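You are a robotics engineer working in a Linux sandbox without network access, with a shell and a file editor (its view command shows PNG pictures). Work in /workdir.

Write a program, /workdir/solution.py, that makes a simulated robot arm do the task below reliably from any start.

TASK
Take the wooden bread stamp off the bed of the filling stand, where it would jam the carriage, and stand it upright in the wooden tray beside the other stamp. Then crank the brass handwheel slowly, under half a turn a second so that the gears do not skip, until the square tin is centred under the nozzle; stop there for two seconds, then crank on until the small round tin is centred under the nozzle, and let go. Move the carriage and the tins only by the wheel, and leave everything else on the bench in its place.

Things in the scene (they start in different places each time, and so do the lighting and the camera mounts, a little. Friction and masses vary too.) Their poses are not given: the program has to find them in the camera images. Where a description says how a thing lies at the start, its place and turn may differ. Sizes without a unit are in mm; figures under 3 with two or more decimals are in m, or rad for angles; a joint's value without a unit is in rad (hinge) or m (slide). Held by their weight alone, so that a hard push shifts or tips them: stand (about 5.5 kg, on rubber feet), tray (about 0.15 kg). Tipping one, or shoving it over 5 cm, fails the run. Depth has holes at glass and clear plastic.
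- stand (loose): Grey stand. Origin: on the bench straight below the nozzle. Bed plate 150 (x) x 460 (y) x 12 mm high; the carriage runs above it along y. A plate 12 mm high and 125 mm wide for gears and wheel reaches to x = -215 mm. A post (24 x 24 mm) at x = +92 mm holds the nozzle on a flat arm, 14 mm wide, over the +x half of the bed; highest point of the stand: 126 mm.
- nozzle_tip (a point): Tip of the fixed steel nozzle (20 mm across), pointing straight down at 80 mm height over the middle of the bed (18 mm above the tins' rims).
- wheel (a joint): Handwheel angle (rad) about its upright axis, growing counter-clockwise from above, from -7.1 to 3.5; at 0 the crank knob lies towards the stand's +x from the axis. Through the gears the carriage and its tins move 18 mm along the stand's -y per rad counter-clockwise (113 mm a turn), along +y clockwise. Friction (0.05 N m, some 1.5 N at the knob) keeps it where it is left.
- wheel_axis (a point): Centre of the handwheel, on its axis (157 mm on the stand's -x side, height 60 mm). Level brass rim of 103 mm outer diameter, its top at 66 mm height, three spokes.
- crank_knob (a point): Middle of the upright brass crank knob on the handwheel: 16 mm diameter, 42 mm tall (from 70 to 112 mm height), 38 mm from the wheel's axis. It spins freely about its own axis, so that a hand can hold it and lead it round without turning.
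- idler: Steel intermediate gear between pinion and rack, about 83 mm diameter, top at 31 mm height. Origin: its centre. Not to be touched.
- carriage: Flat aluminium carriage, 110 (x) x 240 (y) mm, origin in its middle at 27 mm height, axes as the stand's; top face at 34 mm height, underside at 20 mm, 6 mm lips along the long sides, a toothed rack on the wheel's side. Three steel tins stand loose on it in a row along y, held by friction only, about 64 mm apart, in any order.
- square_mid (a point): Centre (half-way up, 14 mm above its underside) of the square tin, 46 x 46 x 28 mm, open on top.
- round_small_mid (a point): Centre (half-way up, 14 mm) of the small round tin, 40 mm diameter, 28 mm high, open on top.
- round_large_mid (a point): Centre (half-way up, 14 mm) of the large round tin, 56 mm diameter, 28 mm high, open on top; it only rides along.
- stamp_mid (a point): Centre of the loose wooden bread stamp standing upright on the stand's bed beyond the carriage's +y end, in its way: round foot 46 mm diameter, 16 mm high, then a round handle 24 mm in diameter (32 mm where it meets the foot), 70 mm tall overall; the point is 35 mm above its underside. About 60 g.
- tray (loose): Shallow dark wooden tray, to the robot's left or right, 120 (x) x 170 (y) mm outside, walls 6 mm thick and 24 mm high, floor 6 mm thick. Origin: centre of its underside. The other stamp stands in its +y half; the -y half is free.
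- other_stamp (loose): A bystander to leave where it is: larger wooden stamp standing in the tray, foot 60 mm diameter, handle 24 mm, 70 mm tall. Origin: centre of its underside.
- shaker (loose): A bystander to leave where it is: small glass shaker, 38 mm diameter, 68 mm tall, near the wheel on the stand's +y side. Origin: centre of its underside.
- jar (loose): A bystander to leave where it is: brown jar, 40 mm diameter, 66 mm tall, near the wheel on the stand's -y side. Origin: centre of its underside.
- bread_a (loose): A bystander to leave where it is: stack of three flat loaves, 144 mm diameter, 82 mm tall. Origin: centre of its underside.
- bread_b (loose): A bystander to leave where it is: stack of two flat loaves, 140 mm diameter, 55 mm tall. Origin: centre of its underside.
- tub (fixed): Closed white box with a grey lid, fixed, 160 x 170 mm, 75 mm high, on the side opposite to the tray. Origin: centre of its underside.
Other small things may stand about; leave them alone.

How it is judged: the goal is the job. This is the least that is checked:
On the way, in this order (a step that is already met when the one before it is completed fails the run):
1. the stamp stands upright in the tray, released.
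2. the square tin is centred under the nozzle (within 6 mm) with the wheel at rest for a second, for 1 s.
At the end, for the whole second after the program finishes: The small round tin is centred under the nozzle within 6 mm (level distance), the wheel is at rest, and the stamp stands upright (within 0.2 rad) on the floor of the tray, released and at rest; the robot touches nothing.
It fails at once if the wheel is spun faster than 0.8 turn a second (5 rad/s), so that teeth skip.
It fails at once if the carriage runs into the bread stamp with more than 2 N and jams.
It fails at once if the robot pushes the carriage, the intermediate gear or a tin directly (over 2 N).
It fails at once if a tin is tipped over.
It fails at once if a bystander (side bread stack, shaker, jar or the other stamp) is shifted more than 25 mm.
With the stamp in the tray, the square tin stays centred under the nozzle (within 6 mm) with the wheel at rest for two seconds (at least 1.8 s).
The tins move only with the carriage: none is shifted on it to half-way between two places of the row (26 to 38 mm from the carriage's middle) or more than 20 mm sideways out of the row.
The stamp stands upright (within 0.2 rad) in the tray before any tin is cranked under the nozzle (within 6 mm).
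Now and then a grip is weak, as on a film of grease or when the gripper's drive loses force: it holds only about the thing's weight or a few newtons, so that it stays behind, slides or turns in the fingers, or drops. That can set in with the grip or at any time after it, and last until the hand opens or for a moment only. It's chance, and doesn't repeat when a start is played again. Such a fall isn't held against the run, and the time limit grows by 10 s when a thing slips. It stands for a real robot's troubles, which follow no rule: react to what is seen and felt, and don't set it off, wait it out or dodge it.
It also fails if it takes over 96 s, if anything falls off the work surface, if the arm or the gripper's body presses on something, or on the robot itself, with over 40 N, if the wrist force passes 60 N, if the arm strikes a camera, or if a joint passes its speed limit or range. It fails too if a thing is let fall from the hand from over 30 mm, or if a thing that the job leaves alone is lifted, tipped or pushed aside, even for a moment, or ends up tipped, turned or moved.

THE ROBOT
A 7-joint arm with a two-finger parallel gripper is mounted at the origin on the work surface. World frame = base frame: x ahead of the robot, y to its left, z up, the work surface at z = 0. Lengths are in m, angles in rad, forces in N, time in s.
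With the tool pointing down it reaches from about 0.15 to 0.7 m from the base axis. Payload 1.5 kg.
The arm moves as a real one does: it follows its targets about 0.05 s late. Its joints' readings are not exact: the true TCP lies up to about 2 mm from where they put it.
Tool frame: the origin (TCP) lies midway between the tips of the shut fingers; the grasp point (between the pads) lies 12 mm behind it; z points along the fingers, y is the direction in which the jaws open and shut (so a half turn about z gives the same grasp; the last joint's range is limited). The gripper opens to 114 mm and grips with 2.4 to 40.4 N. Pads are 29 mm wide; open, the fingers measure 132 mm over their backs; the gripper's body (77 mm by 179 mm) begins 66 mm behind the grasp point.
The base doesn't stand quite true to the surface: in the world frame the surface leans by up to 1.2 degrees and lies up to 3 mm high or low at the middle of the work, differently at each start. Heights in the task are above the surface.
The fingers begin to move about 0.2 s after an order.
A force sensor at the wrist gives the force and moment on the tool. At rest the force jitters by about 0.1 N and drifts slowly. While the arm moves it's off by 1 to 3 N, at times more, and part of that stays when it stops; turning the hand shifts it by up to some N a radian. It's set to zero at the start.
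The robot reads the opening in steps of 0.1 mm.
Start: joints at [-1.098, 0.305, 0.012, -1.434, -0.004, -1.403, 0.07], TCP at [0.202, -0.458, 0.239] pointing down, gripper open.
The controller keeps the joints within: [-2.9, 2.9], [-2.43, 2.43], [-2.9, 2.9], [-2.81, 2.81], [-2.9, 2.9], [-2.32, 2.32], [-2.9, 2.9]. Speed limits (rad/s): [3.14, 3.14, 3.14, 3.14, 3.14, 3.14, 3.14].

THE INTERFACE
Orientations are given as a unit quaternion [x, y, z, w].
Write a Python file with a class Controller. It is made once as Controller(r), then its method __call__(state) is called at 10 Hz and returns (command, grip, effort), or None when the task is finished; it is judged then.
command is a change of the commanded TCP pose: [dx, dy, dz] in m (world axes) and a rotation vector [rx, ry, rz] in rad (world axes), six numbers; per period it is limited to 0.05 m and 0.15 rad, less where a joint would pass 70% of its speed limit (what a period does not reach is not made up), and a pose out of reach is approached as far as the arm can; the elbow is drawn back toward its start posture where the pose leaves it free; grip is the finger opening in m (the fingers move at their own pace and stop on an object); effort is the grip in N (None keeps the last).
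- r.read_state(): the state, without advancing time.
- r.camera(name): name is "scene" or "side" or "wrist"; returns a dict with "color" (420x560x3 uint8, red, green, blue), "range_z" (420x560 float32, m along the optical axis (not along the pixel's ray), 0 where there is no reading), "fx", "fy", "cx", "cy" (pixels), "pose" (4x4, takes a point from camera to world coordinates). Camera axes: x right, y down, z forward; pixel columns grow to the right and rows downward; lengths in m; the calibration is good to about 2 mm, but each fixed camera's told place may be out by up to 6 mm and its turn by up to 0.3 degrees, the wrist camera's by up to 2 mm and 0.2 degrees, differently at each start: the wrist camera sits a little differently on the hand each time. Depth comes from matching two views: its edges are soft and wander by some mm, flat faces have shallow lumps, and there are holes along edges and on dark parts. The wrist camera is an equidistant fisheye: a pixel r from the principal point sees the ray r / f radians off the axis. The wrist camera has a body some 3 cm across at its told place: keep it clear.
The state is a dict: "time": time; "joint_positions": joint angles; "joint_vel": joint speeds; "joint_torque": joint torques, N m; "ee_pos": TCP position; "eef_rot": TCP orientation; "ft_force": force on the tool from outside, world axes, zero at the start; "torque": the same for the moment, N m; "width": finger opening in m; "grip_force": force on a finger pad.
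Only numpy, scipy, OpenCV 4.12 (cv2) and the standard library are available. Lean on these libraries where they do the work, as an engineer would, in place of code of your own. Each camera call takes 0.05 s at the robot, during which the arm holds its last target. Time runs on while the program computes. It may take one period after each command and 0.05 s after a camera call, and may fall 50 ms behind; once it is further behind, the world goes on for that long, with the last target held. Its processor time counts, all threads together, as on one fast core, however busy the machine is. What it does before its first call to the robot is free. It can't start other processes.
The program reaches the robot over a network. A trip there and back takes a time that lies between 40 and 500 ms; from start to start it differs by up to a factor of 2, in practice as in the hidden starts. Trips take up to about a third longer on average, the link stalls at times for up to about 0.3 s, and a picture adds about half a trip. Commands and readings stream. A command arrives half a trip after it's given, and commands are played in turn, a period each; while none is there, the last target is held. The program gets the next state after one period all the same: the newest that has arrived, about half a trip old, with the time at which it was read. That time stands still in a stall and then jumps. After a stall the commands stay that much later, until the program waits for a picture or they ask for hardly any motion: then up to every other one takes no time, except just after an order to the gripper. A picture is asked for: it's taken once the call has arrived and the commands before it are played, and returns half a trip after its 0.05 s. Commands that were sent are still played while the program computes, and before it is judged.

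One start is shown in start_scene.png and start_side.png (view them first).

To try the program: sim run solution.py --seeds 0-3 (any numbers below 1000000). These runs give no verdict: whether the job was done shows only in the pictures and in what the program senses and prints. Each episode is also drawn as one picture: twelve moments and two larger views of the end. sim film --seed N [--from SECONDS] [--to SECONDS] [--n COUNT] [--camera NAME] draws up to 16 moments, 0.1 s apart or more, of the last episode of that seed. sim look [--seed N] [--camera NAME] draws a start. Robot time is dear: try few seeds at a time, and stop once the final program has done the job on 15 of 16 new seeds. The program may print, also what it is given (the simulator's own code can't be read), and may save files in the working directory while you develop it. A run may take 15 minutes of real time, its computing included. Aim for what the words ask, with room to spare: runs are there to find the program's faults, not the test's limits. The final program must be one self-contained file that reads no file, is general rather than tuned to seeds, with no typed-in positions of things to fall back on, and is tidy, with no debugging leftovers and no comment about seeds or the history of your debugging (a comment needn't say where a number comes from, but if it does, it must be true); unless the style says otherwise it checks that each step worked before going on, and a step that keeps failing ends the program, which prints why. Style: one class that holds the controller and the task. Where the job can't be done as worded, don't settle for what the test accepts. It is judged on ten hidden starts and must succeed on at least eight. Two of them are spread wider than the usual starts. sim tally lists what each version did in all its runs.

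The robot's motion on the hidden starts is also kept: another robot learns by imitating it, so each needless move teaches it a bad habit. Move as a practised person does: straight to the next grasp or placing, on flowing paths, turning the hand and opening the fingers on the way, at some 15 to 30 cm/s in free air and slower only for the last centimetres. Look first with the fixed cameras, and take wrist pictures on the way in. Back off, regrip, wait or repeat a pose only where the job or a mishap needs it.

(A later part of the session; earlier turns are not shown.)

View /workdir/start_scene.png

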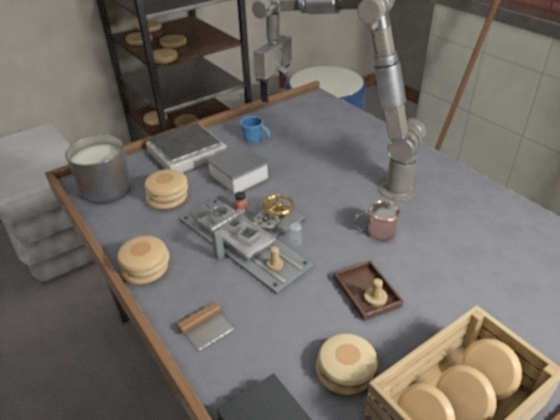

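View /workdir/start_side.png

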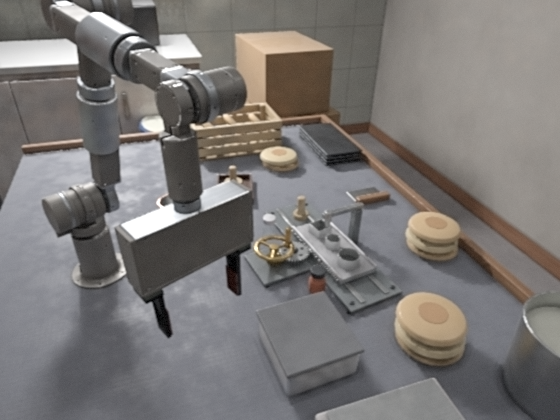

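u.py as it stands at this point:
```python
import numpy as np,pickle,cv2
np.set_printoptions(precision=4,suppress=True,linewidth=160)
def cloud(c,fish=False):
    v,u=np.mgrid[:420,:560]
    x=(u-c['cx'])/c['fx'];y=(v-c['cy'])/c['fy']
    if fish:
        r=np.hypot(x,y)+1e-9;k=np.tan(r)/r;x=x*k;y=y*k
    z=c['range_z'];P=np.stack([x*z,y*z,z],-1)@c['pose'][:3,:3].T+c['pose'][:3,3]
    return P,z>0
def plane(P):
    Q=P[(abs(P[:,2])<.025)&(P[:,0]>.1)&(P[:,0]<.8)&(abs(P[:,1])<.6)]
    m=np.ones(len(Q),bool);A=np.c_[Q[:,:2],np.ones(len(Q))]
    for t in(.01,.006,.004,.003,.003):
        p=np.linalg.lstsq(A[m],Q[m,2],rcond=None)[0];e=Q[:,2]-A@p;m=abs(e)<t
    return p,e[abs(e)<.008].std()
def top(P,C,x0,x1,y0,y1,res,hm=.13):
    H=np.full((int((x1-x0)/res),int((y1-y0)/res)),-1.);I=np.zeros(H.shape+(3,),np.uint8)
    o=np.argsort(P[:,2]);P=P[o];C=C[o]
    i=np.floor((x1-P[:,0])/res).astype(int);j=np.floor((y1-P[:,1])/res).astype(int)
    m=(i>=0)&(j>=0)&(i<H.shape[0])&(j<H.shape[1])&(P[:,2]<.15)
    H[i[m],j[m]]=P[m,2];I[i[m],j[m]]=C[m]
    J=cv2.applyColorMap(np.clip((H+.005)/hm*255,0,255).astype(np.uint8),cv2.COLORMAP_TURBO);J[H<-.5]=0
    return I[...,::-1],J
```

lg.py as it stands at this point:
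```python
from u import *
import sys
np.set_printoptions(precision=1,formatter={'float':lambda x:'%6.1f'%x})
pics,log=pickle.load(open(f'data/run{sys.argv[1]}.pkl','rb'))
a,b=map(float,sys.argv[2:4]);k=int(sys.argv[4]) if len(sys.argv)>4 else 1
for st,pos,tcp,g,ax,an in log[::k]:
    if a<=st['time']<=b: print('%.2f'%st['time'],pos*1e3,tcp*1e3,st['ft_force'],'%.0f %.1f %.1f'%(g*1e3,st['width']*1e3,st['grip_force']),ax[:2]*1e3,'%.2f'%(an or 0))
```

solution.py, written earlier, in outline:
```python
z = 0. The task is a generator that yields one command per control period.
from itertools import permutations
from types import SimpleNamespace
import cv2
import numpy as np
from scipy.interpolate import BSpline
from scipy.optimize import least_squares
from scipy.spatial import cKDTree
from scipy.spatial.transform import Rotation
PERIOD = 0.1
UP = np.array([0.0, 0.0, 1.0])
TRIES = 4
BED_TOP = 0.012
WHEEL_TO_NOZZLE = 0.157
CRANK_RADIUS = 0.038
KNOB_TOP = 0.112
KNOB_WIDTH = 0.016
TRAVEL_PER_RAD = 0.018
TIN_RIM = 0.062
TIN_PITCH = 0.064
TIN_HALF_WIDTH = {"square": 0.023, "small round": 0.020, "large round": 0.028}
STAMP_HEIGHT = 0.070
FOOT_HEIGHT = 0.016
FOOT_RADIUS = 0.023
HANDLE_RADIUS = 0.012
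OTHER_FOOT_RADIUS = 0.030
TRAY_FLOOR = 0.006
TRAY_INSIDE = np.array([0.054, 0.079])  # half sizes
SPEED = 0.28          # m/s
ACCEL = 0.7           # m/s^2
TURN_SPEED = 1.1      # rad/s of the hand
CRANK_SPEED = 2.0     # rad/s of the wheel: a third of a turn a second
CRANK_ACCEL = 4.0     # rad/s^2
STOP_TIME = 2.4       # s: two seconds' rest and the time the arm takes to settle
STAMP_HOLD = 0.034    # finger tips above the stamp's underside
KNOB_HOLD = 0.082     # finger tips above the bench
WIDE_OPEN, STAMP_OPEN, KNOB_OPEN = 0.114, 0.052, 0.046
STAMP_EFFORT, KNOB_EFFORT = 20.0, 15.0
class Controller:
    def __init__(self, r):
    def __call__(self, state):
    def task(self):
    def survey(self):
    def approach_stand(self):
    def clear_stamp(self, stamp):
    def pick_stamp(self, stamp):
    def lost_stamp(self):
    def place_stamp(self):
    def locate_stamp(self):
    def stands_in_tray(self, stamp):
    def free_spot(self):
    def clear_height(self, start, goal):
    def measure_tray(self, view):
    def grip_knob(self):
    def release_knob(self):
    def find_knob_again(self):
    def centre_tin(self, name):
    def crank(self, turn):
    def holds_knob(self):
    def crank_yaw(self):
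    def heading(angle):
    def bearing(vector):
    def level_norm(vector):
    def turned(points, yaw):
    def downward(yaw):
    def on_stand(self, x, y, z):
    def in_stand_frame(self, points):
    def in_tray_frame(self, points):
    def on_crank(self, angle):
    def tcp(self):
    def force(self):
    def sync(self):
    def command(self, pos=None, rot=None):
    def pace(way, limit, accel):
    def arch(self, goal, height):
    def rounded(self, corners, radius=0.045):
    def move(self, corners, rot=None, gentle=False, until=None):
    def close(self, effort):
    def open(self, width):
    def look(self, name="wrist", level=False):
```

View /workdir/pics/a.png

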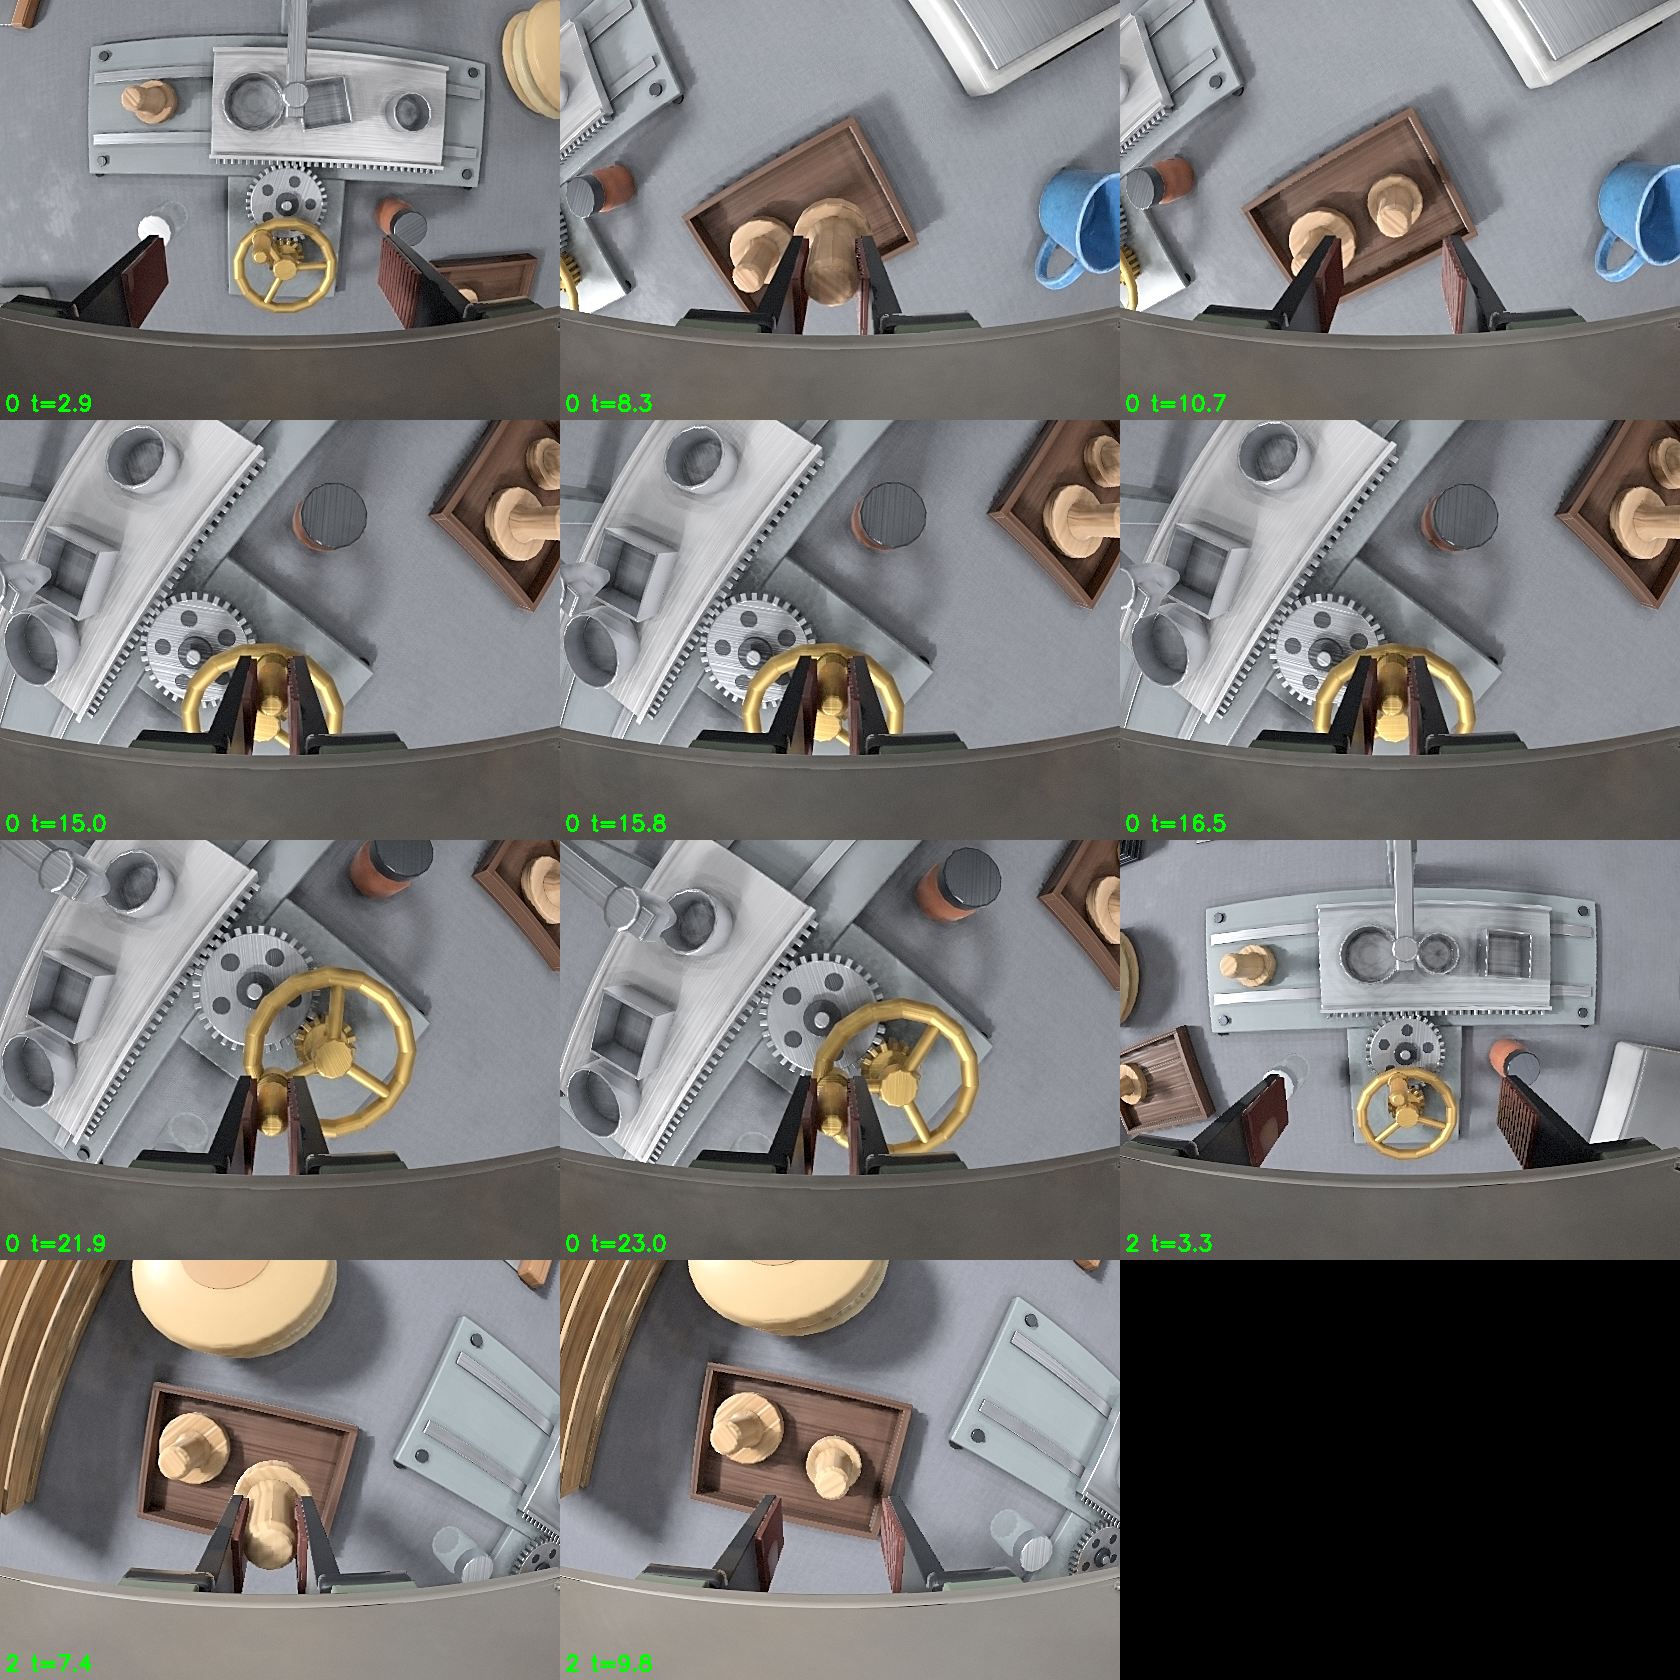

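```bash
cd /workdir; cat > v3.py <<'E'
from u import *
from solution import *
import sys
def ortho(c,pic,z,res=.0005):
    x,y=np.mgrid[.05:-.05:-res,.08:-.14:-res];P=c.on_stand(0,0,0)+c.turned(np.dstack([x,y,0*x+z]),c.stand_yaw)
    W=P@c.bench_turn.as_matrix().T+c.bench_origin;q=(W-pic['pose'][:3,3])@pic['pose'][:3,:3]
    r=np.hypot(q[...,0],q[...,1]);k=np.arctan2(r,q[...,2])/r
    return cv2.remap(pic['color'][...,::-1],np.float32(q[...,0]*k*pic['fx']+pic['cx']),np.float32(q[...,1]*k*pic['fy']+pic['cy']),cv2.INTER_CUBIC)
rows=[]
for s,k in eval(sys.argv[1]):
    pics,log=pickle.load(open(f'data/run{s}.pkl','rb'));c=Controller(None);c.__dict__.update(pics[max(k,3)][3]);pic=pics[k][1]
    v=c.unproject('wrist',pic);L=c.in_stand_frame(v.points);im=ortho(c,pic,.062);i2=ortho(c,pic,.126)
    m=(L[:,2]>.03)&(L[:,2]<.075);L=L[m];L[:,2]-=.035
    J=top(L,np.zeros((len(L),3)),-.05,.05,-.14,.08,.001,.04)[1];J=cv2.resize(J,im.shape[1::-1],interpolation=0)
    for I in(im,J,i2):
        cv2.line(I,(160,0),(160,200),(0,255,0));cv2.line(I,(150,100),(170,100),(0,255,0))
    rows.append(np.hstack([im,J,i2]))
cv2.imwrite('pics/a.png',cv2.resize(np.vstack(rows),None,fx=1.3,fy=1.3))
E
python3 v3.py "[(0,2),(0,5),(0,7),(0,9),(1,2),(1,5),(1,6)]"; python3 lg.py 0 0 1.3;python3 lg.py 2 0 1.3; python3 - <<'E'
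from u import *
for i in range(8):
    d=pickle.load(open(f'data/start{i}.pkl','rb'));print(d['st']['ee_pos'],d['st']['joint_positions'])
for i in range(3):
    pics,log=pickle.load(open(f'data/run{i}.pkl','rb'));print([(p[2]['time'],p[2]['ee_pos']) for p in pics[:2]])
    for k in(2,3): d=pics[k][3];print(d['bench_turn'].apply([.51,0,.2])+d['bench_origin'])
E
python3 lg.py 1 4.5 24 3
```

View /workdir/pics/a.png

```text
0.00 [ 206.1 -450.2  243.0] [ 203.8 -452.8  243.3] [   0.0    0.0    0.0] 114 114.2 0.0 [ 442.9 -102.3] 0.00
0.72 [ 212.9 -442.4  242.2] [ 203.8 -452.8  243.3] [  -0.2   -0.2   -0.2] 114 114.2 0.0 [ 442.9 -102.3] 0.00
0.84 [ 224.4 -429.4  240.8] [ 203.9 -452.8  244.4] [  -0.3   -0.3    0.0] 114 114.2 0.0 [ 442.9 -102.3] 0.00
0.93 [ 240.4 -411.2  238.8] [ 204.4 -452.7  244.8] [  -0.4   -0.8   -0.6] 114 114.2 0.0 [ 442.9 -102.3] 0.00
1.04 [ 258.7 -390.3  236.5] [ 210.4 -440.4  243.2] [  -1.0   -0.0    0.4] 114 114.0 0.0 [ 442.9 -102.3] 0.00
1.14 [ 277.1 -369.4  234.3] [ 227.7 -424.9  241.2] [  -0.4    0.2    0.1] 114 114.0 0.0 [ 442.9 -102.3] 0.00
1.24 [ 295.4 -348.5  232.0] [ 246.5 -404.2  239.3] [  -0.9    0.8   -0.2] 114 114.0 0.0 [ 442.9 -102.3] 0.00
0.00 [ 209.0 -449.5  246.8] [ 207.0 -452.3  247.0] [   0.0    0.0    0.0] 114 114.2 0.0 [ 473.0   10.0] 0.00
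0.73 [ 215.0 -441.1  246.0] [ 207.0 -452.2  247.0] [   0.4   -0.0   -0.2] 114 114.2 0.0 [ 473.0   10.0] 0.00
0.83 [ 225.0 -427.1  244.8] [ 207.4 -452.3  248.6] [  -0.0   -0.5    0.6] 114 114.2 0.0 [ 473.0   10.0] 0.00
0.93 [ 239.0 -407.6  243.1] [ 208.3 -449.2  248.5] [  -0.7   -0.8    0.8] 114 114.1 0.0 [ 473.0   10.0] 0.00
1.03 [ 255.1 -385.1  241.1] [ 216.5 -433.4  246.7] [  -0.0   -0.3    0.5] 114 114.0 0.0 [ 473.0   10.0] 0.00
1.13 [ 271.2 -362.5  239.1] [ 233.2 -415.1  244.9] [   0.3   -1.2    1.3] 114 114.0 0.0 [ 473.0   10.0] 0.00
1.23 [ 287.3 -340.0  237.1] [ 250.6 -392.5  243.1] [  -0.7   -1.2    0.2] 114 114.0 0.0 [ 473.0   10.0] 0.00
[ 0.2049 -0.4559  0.2382] [-1.0962  0.3049  0.0146 -1.4339  0.0012 -1.4033  0.0679]
[ 0.2028 -0.4571  0.2383] [-1.1006  0.3049  0.0143 -1.4339  0.0008 -1.4027  0.0675]
[ 0.2047 -0.4558  0.2382] [-1.0962  0.3049  0.0145 -1.4339  0.001  -1.404   0.0687]
[ 0.2042 -0.4554  0.2365] [-1.0959  0.3049  0.0146 -1.4388 -0.0004 -1.4     0.0693]
[ 0.2032 -0.4569  0.2382] [-1.1     0.3049  0.0145 -1.4339  0.001  -1.4028  0.0678]
[ 0.2041 -0.4556  0.236 ] [-1.0962  0.3094  0.0145 -1.434  -0.0006 -1.4058  0.0684]
[ 0.2024 -0.4555  0.2365] [-1.1002  0.3049  0.0145 -1.4387  0.0013 -1.402   0.0682]
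[ 0.2048 -0.4558  0.2382] [-1.096   0.3049  0.0145 -1.4339  0.0009 -1.4036  0.0687]
[(0.1333, array([ 0.2048, -0.456 ,  0.2383])), (0.3667, array([ 0.205 , -0.4558,  0.2383]))]
[ 0.511  -0.0025  0.1992]
[ 0.5108 -0.0028  0.2028]
[(0.1167, array([ 0.2027, -0.4571,  0.2383])), (0.3, array([ 0.2029, -0.457 ,  0.2383]))]
[0.514  0.0005 0.1921]
[0.5141 0.0002 0.2008]
[(0.2167, array([ 0.2049, -0.4556,  0.2383])), (0.3417, array([ 0.2049, -0.4556,  0.2383]))]
[ 0.5082 -0.0028  0.2001]
[ 0.5101 -0.0024  0.1987]
4.72 [ 530.5  112.5   46.0] [ 532.2  114.4   50.2] [   0.7    0.2   -0.0] 0 52.0 0.0 [ 422.8  -48.6] -0.19
5.03 [ 530.5  112.5   46.0] [ 530.8  113.9   45.3] [   0.4    0.4    0.1] 0 51.2 0.0 [ 422.8  -48.6] -0.19
5.33 [ 530.5  112.5   50.0] [ 529.5  112.3   44.3] [   0.2    0.8   -0.3] 0 23.5 20.0 [ 422.8  -48.6] -0.19
5.62 [ 530.5  112.5  101.3] [ 528.8  112.2   51.2] [  -0.3    1.0   -1.3] 0 23.5 20.0 [ 422.8  -48.6] -0.19
5.92 [ 521.0   81.6  163.6] [ 530.5  112.5  114.5] [  -0.4    1.3   -2.1] 0 23.5 20.0 [ 422.8  -48.6] -0.19
6.22 [ 496.5    1.8  164.4] [ 519.3   68.7  164.3] [   0.4    1.7    1.4] 0 23.5 20.0 [ 422.8  -48.6] -0.19
6.53 [ 471.9  -78.0  164.4] [ 493.5  -15.8  164.1] [   0.8    0.3   -0.5] 0 23.5 20.0 [ 422.8  -48.6] -0.19
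6.81 [ 447.4 -157.8  164.4] [ 470.3  -90.2  164.3] [  -0.2    1.1   -2.4] 0 23.5 20.0 [ 422.8  -48.6] -0.19
7.12 [ 422.9 -237.5  164.4] [ 441.6 -174.1  164.9] [  -0.5    2.2    0.4] 0 23.5 20.0 [ 422.8  -48.6] -0.19
7.42 [ 398.4 -317.3  163.8] [ 417.1 -254.3  165.4] [   0.5    0.5   -0.5] 0 23.5 20.0 [ 422.8  -48.6] -0.19
7.72 [ 391.6 -339.1  128.5] [ 392.1 -332.4  160.7] [   0.3   -0.4    0.3] 0 23.5 20.0 [ 422.8  -48.6] -0.19
8.27 [ 389.7 -340.3  114.3] [ 391.9 -340.6  125.3] [   0.2    0.6   -0.6] 0 23.5 20.0 [ 422.8  -48.6] -0.19
8.56 [ 381.2 -337.7   63.4] [ 387.9 -338.5  104.2] [   0.4    0.8   -0.9] 0 23.5 20.0 [ 422.8  -48.6] -0.19
8.87 [ 381.2 -337.7   37.8] [ 379.0 -334.9   53.1] [  -0.2   -0.0   -0.8] 0 23.5 20.0 [ 422.8  -48.6] -0.19
9.17 [ 381.2 -337.7   35.0] [ 381.5 -336.3   37.5] [  -0.3    1.7   13.2] 52 23.5 20.0 [ 422.8  -48.6] -0.19
9.47 [ 381.2 -337.7   38.2] [ 381.0 -335.5   34.2] [   0.1    0.9    0.3] 52 32.1 0.0 [ 422.8  -48.6] -0.19
9.77 [ 381.2 -337.7   85.0] [ 376.8 -332.1   38.4] [  -1.0    1.7    0.6] 52 51.8 0.0 [ 422.8  -48.6] -0.19
10.07 [ 381.2 -337.7  131.9] [ 380.4 -335.2   95.6] [   1.7    0.2   -0.2] 52 52.0 0.0 [ 422.8  -48.6] -0.19
10.54 [ 382.6 -329.3  141.1] [ 380.8 -335.4  132.3] [   0.5    0.4   -0.3] 46 52.0 0.0 [ 422.8  -48.6] -0.19
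10.84 [ 401.2 -263.8  142.0] [ 385.9 -321.3  145.3] [  -1.2    0.3    1.0] 46 46.7 0.0 [ 422.8  -48.6] -0.19
11.14 [ 423.7 -184.3  142.0] [ 408.8 -247.0  145.5] [   0.6    0.7   -0.6] 46 46.0 0.0 [ 422.8  -48.6] -0.19
11.43 [ 446.2 -104.8  142.0] [ 429.9 -172.6  145.7] [   0.4    0.2   -1.4] 46 46.0 0.0 [ 422.8  -48.6] -0.19
11.73 [ 460.1  -55.6  112.0] [ 452.5  -90.6  145.7] [   0.8   -0.8    0.2] 46 46.0 0.0 [ 422.8  -48.6] -0.19
12.04 [ 460.1  -55.6   84.5] [ 461.7  -53.0  110.4] [   0.1    0.4   -0.1] 46 46.0 0.0 [ 422.8  -48.6] -0.19
12.32 [ 460.1  -55.6   82.0] [ 461.7  -55.5   86.7] [   0.8   -0.1   -0.4] 0 46.0 0.0 [ 422.8  -48.6] -0.19
12.64 [ 460.1  -55.6   82.0] [ 460.8  -56.0   83.7] [   0.3    0.5    0.4] 0 38.1 0.0 [ 422.8  -48.6] -0.19
12.94 [ 460.3  -54.9   82.0] [ 459.9  -56.4   83.3] [   0.4   -0.2    0.5] 0 15.5 15.0 [ 422.8  -48.6] -0.17
13.24 [ 460.5  -44.2   82.0] [ 459.9  -56.3   83.3] [   0.4   -1.1    0.6] 0 15.6 15.0 [ 422.8  -48.6] 0.12
13.54 [ 452.4  -24.8   82.0] [ 460.3  -44.4   83.2] [  -0.0   -1.9    6.6] 0 15.5 15.0 [ 422.8  -48.6] 0.68
13.84 [ 435.3  -12.7   82.0] [ 451.4  -24.5   83.1] [   0.9   -2.3    5.5] 0 15.5 15.0 [ 422.8  -48.6] 1.23
14.14 [ 424.7  -10.8   82.0] [ 435.8  -13.7   83.0] [   1.4   -2.1    5.5] 0 15.5 15.0 [ 422.7  -48.7] 1.52
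14.62 [ 424.0  -10.8   82.0] [ 425.5  -11.4   83.0] [   1.8   -1.8    4.1] 0 15.5 15.0 [ 422.7  -48.8] 1.54
14.92 [ 424.0  -10.8   82.0] [ 424.4  -11.3   83.0] [   1.7   -2.1    3.3] 0 15.5 15.0 [ 422.7  -48.8] 1.54
15.21 [ 424.0  -10.8   82.0] [ 424.0  -11.3   83.0] [   1.7   -2.7    2.6] 0 15.5 15.0 [ 422.7  -48.8] 1.54
15.52 [ 424.0  -10.8   82.0] [ 423.6  -11.3   83.1] [   1.8   -2.8    1.9] 0 15.5 15.0 [ 422.7  -48.8] 1.54
15.82 [ 424.0  -10.8   82.0] [ 423.4  -11.2   83.1] [   1.7   -3.1    1.2] 0 15.5 15.0 [ 422.7  -48.8] 1.54
16.12 [ 424.0  -10.8   82.0] [ 423.3  -11.2   83.1] [   1.5   -3.4   -0.3] 0 15.5 15.0 [ 422.7  -48.8] 1.54
16.42 [ 424.0  -10.8   82.0] [ 423.3  -11.2   83.2] [   1.2   -3.6   -2.2] 0 15.5 15.0 [ 422.7  -48.8] 1.54
16.72 [ 424.0  -10.8   82.0] [ 423.3  -11.2   83.2] [   0.2   -3.6   -1.3] 0 15.5 15.0 [ 422.7  -48.8] 1.54
17.02 [ 427.0  -11.3   82.0] [ 423.3  -11.2   83.2] [   0.2   -3.8   -1.6] 0 15.6 15.0 [ 422.7  -49.0] 1.46
17.32 [ 441.7  -16.5   82.0] [ 426.0  -11.3   83.1] [  -2.1   -4.2    0.2] 0 15.6 15.0 [ 422.7  -49.5] 1.05
17.62 [ 456.7  -33.1   82.0] [ 442.2  -16.6   83.2] [  -3.6   -1.4    1.4] 0 15.6 15.0 [ 422.5  -49.8] 0.45
17.92 [ 459.9  -55.3   82.0] [ 456.7  -32.1   83.2] [  -4.5   -0.2    4.5] 0 15.6 15.0 [ 422.3  -50.0] -0.14
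18.21 [ 450.0  -75.6   82.0] [ 460.7  -47.2   83.2] [  -4.2    2.2    5.2] 0 15.6 15.0 [ 421.8  -50.1] -0.73
18.51 [ 430.7  -86.9   82.0] [ 456.0  -67.6   83.2] [  -1.4    3.5    5.0] 0 15.6 15.0 [ 421.5  -50.0] -1.33
18.82 [ 408.5  -85.7   82.0] [ 433.4  -85.6   83.1] [   1.8    1.1    1.9] 0 15.5 15.0 [ 421.5  -50.0] -1.92
19.11 [ 390.8  -72.2   82.0] [ 409.4  -84.9   83.1] [   3.4    3.1   -1.2] 0 15.5 15.0 [ 421.5  -49.9] -2.51
19.42 [ 383.9  -50.8   82.0] [ 392.0  -71.9   83.1] [   5.6    1.9   -4.0] 0 15.5 15.0 [ 421.8  -49.6] -3.11
19.71 [ 390.1  -29.2   82.0] [ 384.9  -54.9   83.0] [   4.4   -1.5   -4.5] 0 15.5 15.0 [ 422.2  -49.4] -3.70
20.02 [ 407.1  -14.7   82.0] [ 387.5  -34.5   83.1] [   1.6   -2.8   -6.3] 0 15.6 15.0 [ 422.5  -49.5] -4.30
20.32 [ 429.2  -12.1   82.0] [ 405.0  -15.6   83.1] [  -1.4   -2.0   -2.8] 0 15.6 15.0 [ 422.5  -49.5] -4.89
20.62 [ 443.6  -18.0   82.0] [ 429.7  -11.9   83.2] [  -2.2   -2.3   -2.0] 0 15.6 15.0 [ 422.5  -49.6] -5.30
20.91 [ 446.0  -19.9   82.0] [ 443.6  -17.5   83.3] [  -2.6   -1.8   -0.7] 46 15.5 15.0 [ 422.5  -49.8] -5.38
21.43 [ 446.0  -19.9   82.0] [ 446.4  -19.3   83.3] [  -1.9   -1.5   -0.0] 46 16.4 0.8 [ 422.5  -49.8] -5.38
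21.73 [ 446.0  -19.9  105.9] [ 448.7  -17.8   84.4] [   0.5   -0.3    0.9] 46 44.5 0.0 [ 422.5  -49.8] -5.38
22.03 [ 446.0  -19.9  144.3] [ 447.4  -19.8  118.8] [   0.5    0.5   -0.3] 46 46.0 0.0 [ 422.5  -49.8] -5.38
```

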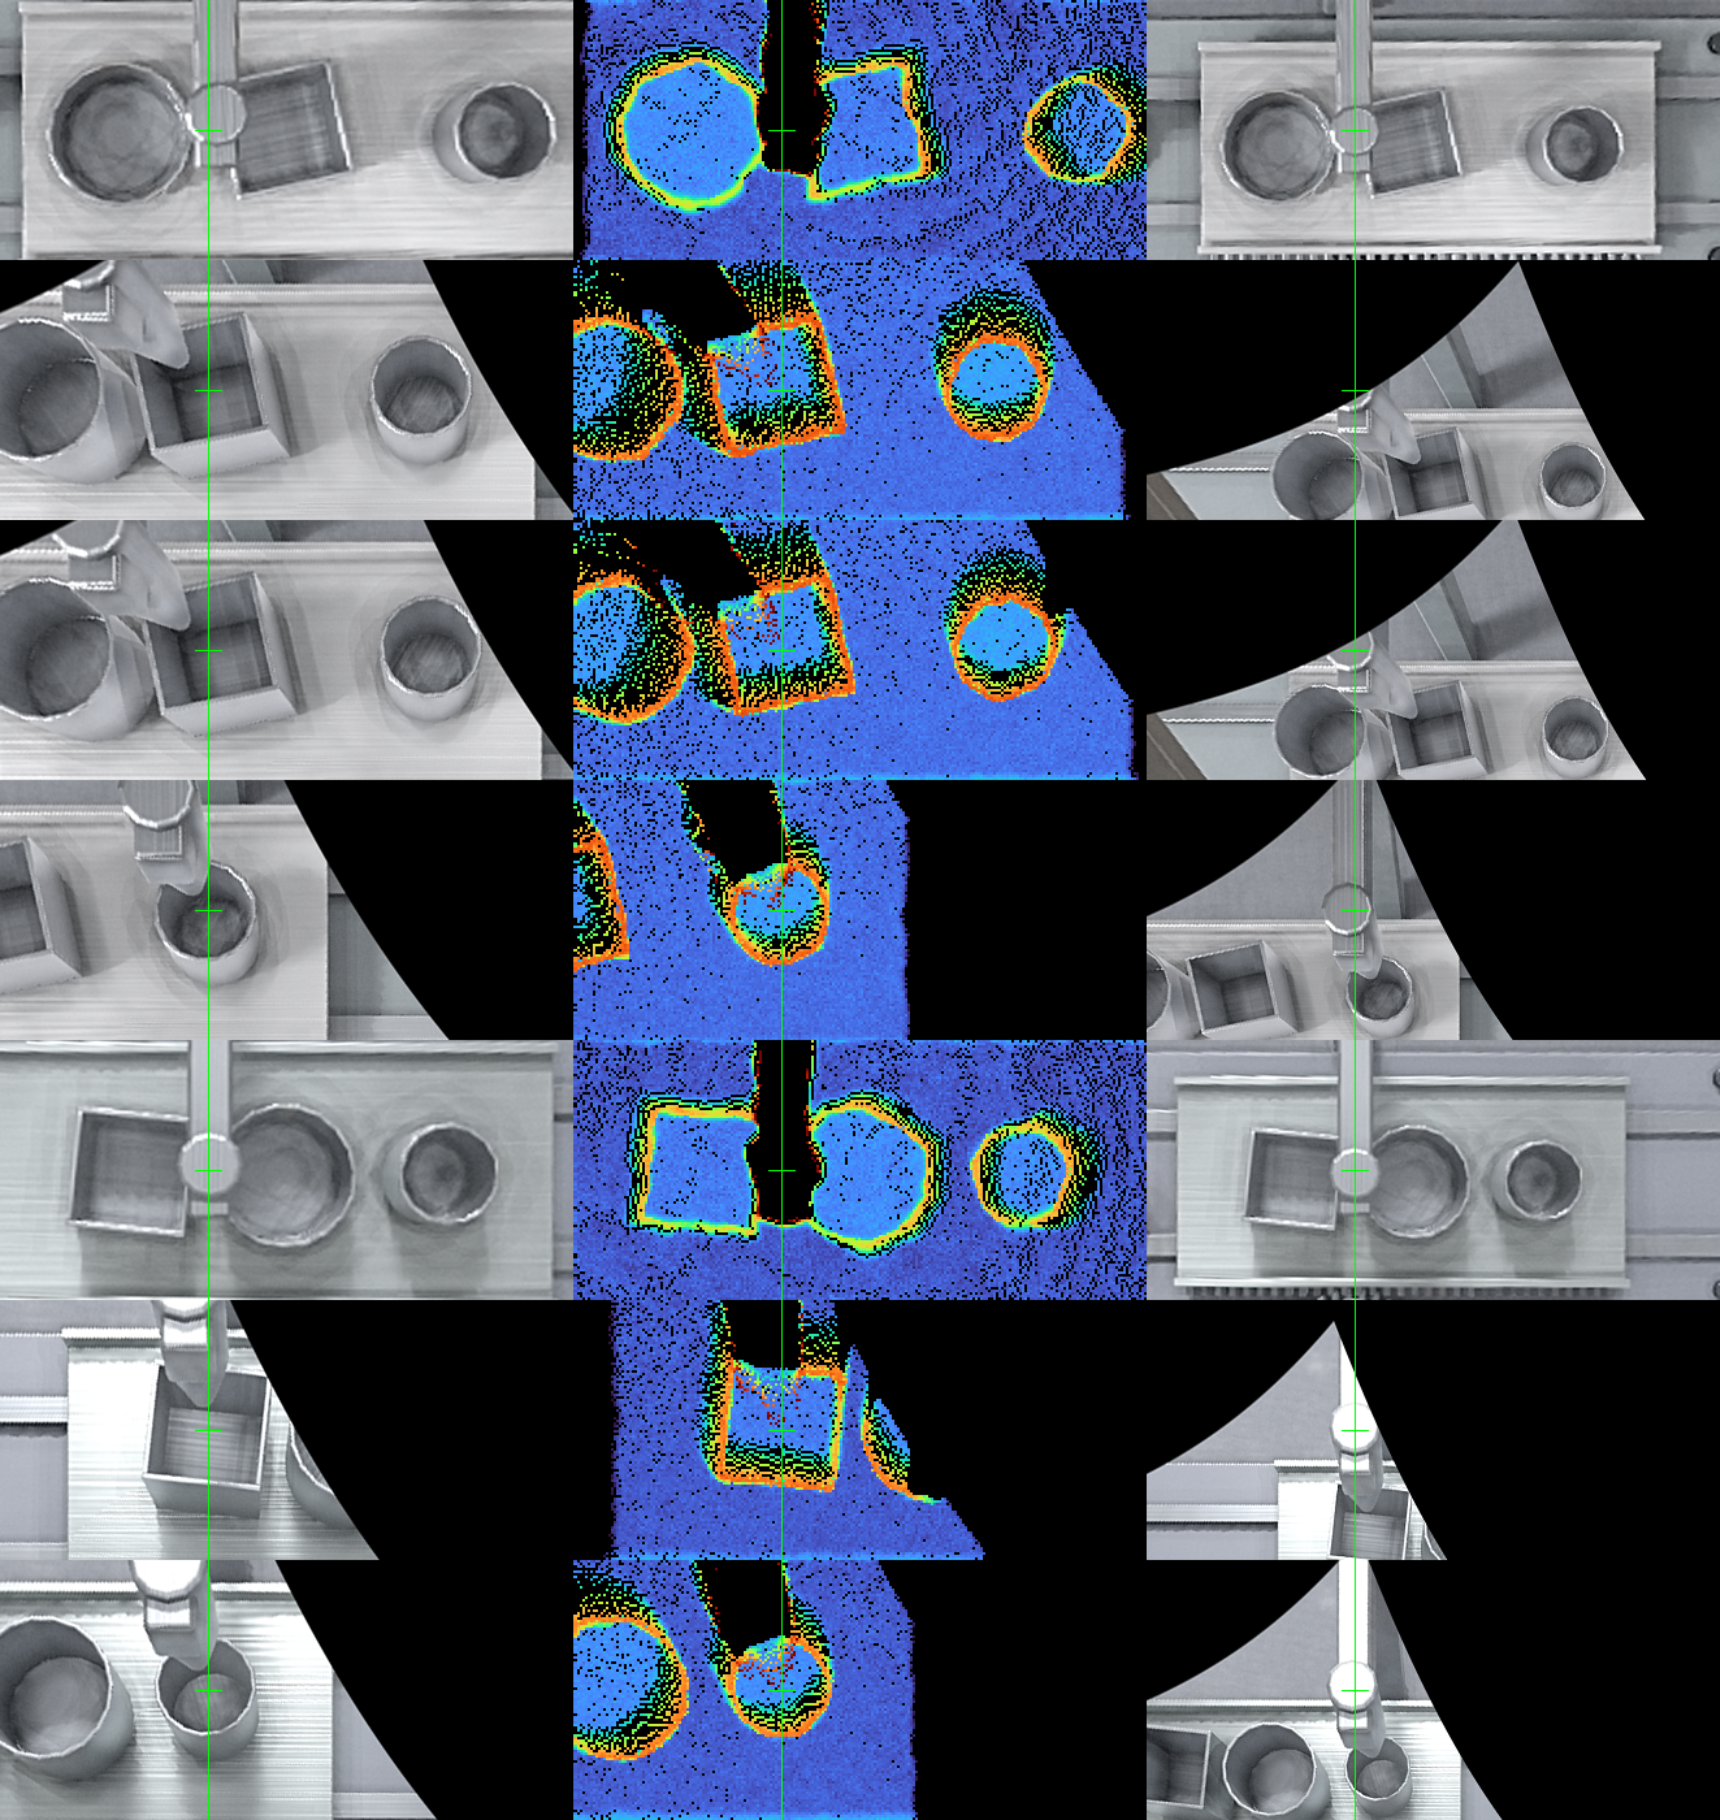

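```bash
cd /workdir; cat > kin.py <<'E'
from u import *
from scipy.spatial.transform import Rotation as R
import itertools
S=[l[0] for i in range(3) for l in pickle.load(open(f'data/run{i}.pkl','rb'))[1]][::3]
q=np.array([s['joint_positions'] for s in S]);P=np.array([s['ee_pos'] for s in S]);Q=R.from_quat([s['eef_rot'] for s in S])
out=[]
for sg in itertools.product((1,-1),repeat=6):
    sg=(1,)+sg;r=R.identity(len(q));Rs=[]
    for k in range(7): r=r*R.from_euler('zy'[k%2],sg[k]*q[:,k:k+1]);Rs.append(r)
    d=r.inv()*Q;out.append(((d*d.mean().inv()).magnitude().mean(),sg,Rs,d.mean().as_rotvec()))
e,sg,Rs,d=min(out,key=lambda x:x[0]);print(e,sg,d)
A=np.concatenate([np.tile(np.eye(3)[:,2:],(len(q),1,1))]+[Rs[k].as_matrix()[:,:,[0,2]] for k in(2,4)]+[Rs[6].as_matrix()[:,:,2:]],2).reshape(-1,6)
x=np.linalg.lstsq(A,P.ravel(),rcond=None)[0];print(x,(A@x-P.ravel()).std());print(q.min(0),q.max(0))
E
python3 kin.py
```

```text
1.8035062408006749e-16 (1, 1, 1, -1, 1, -1, 1) [0.     0.     3.1416]
[-0.6091 -0.0124  0.4917  0.0614  0.3864 -0.4978] 0.015443338458132314
[-1.1006  0.1305 -0.1243 -1.9824 -0.1857 -1.404  -0.4117] [ 0.5576  0.7266  0.3777 -1.1819  0.0554 -0.9356  0.9243]
```

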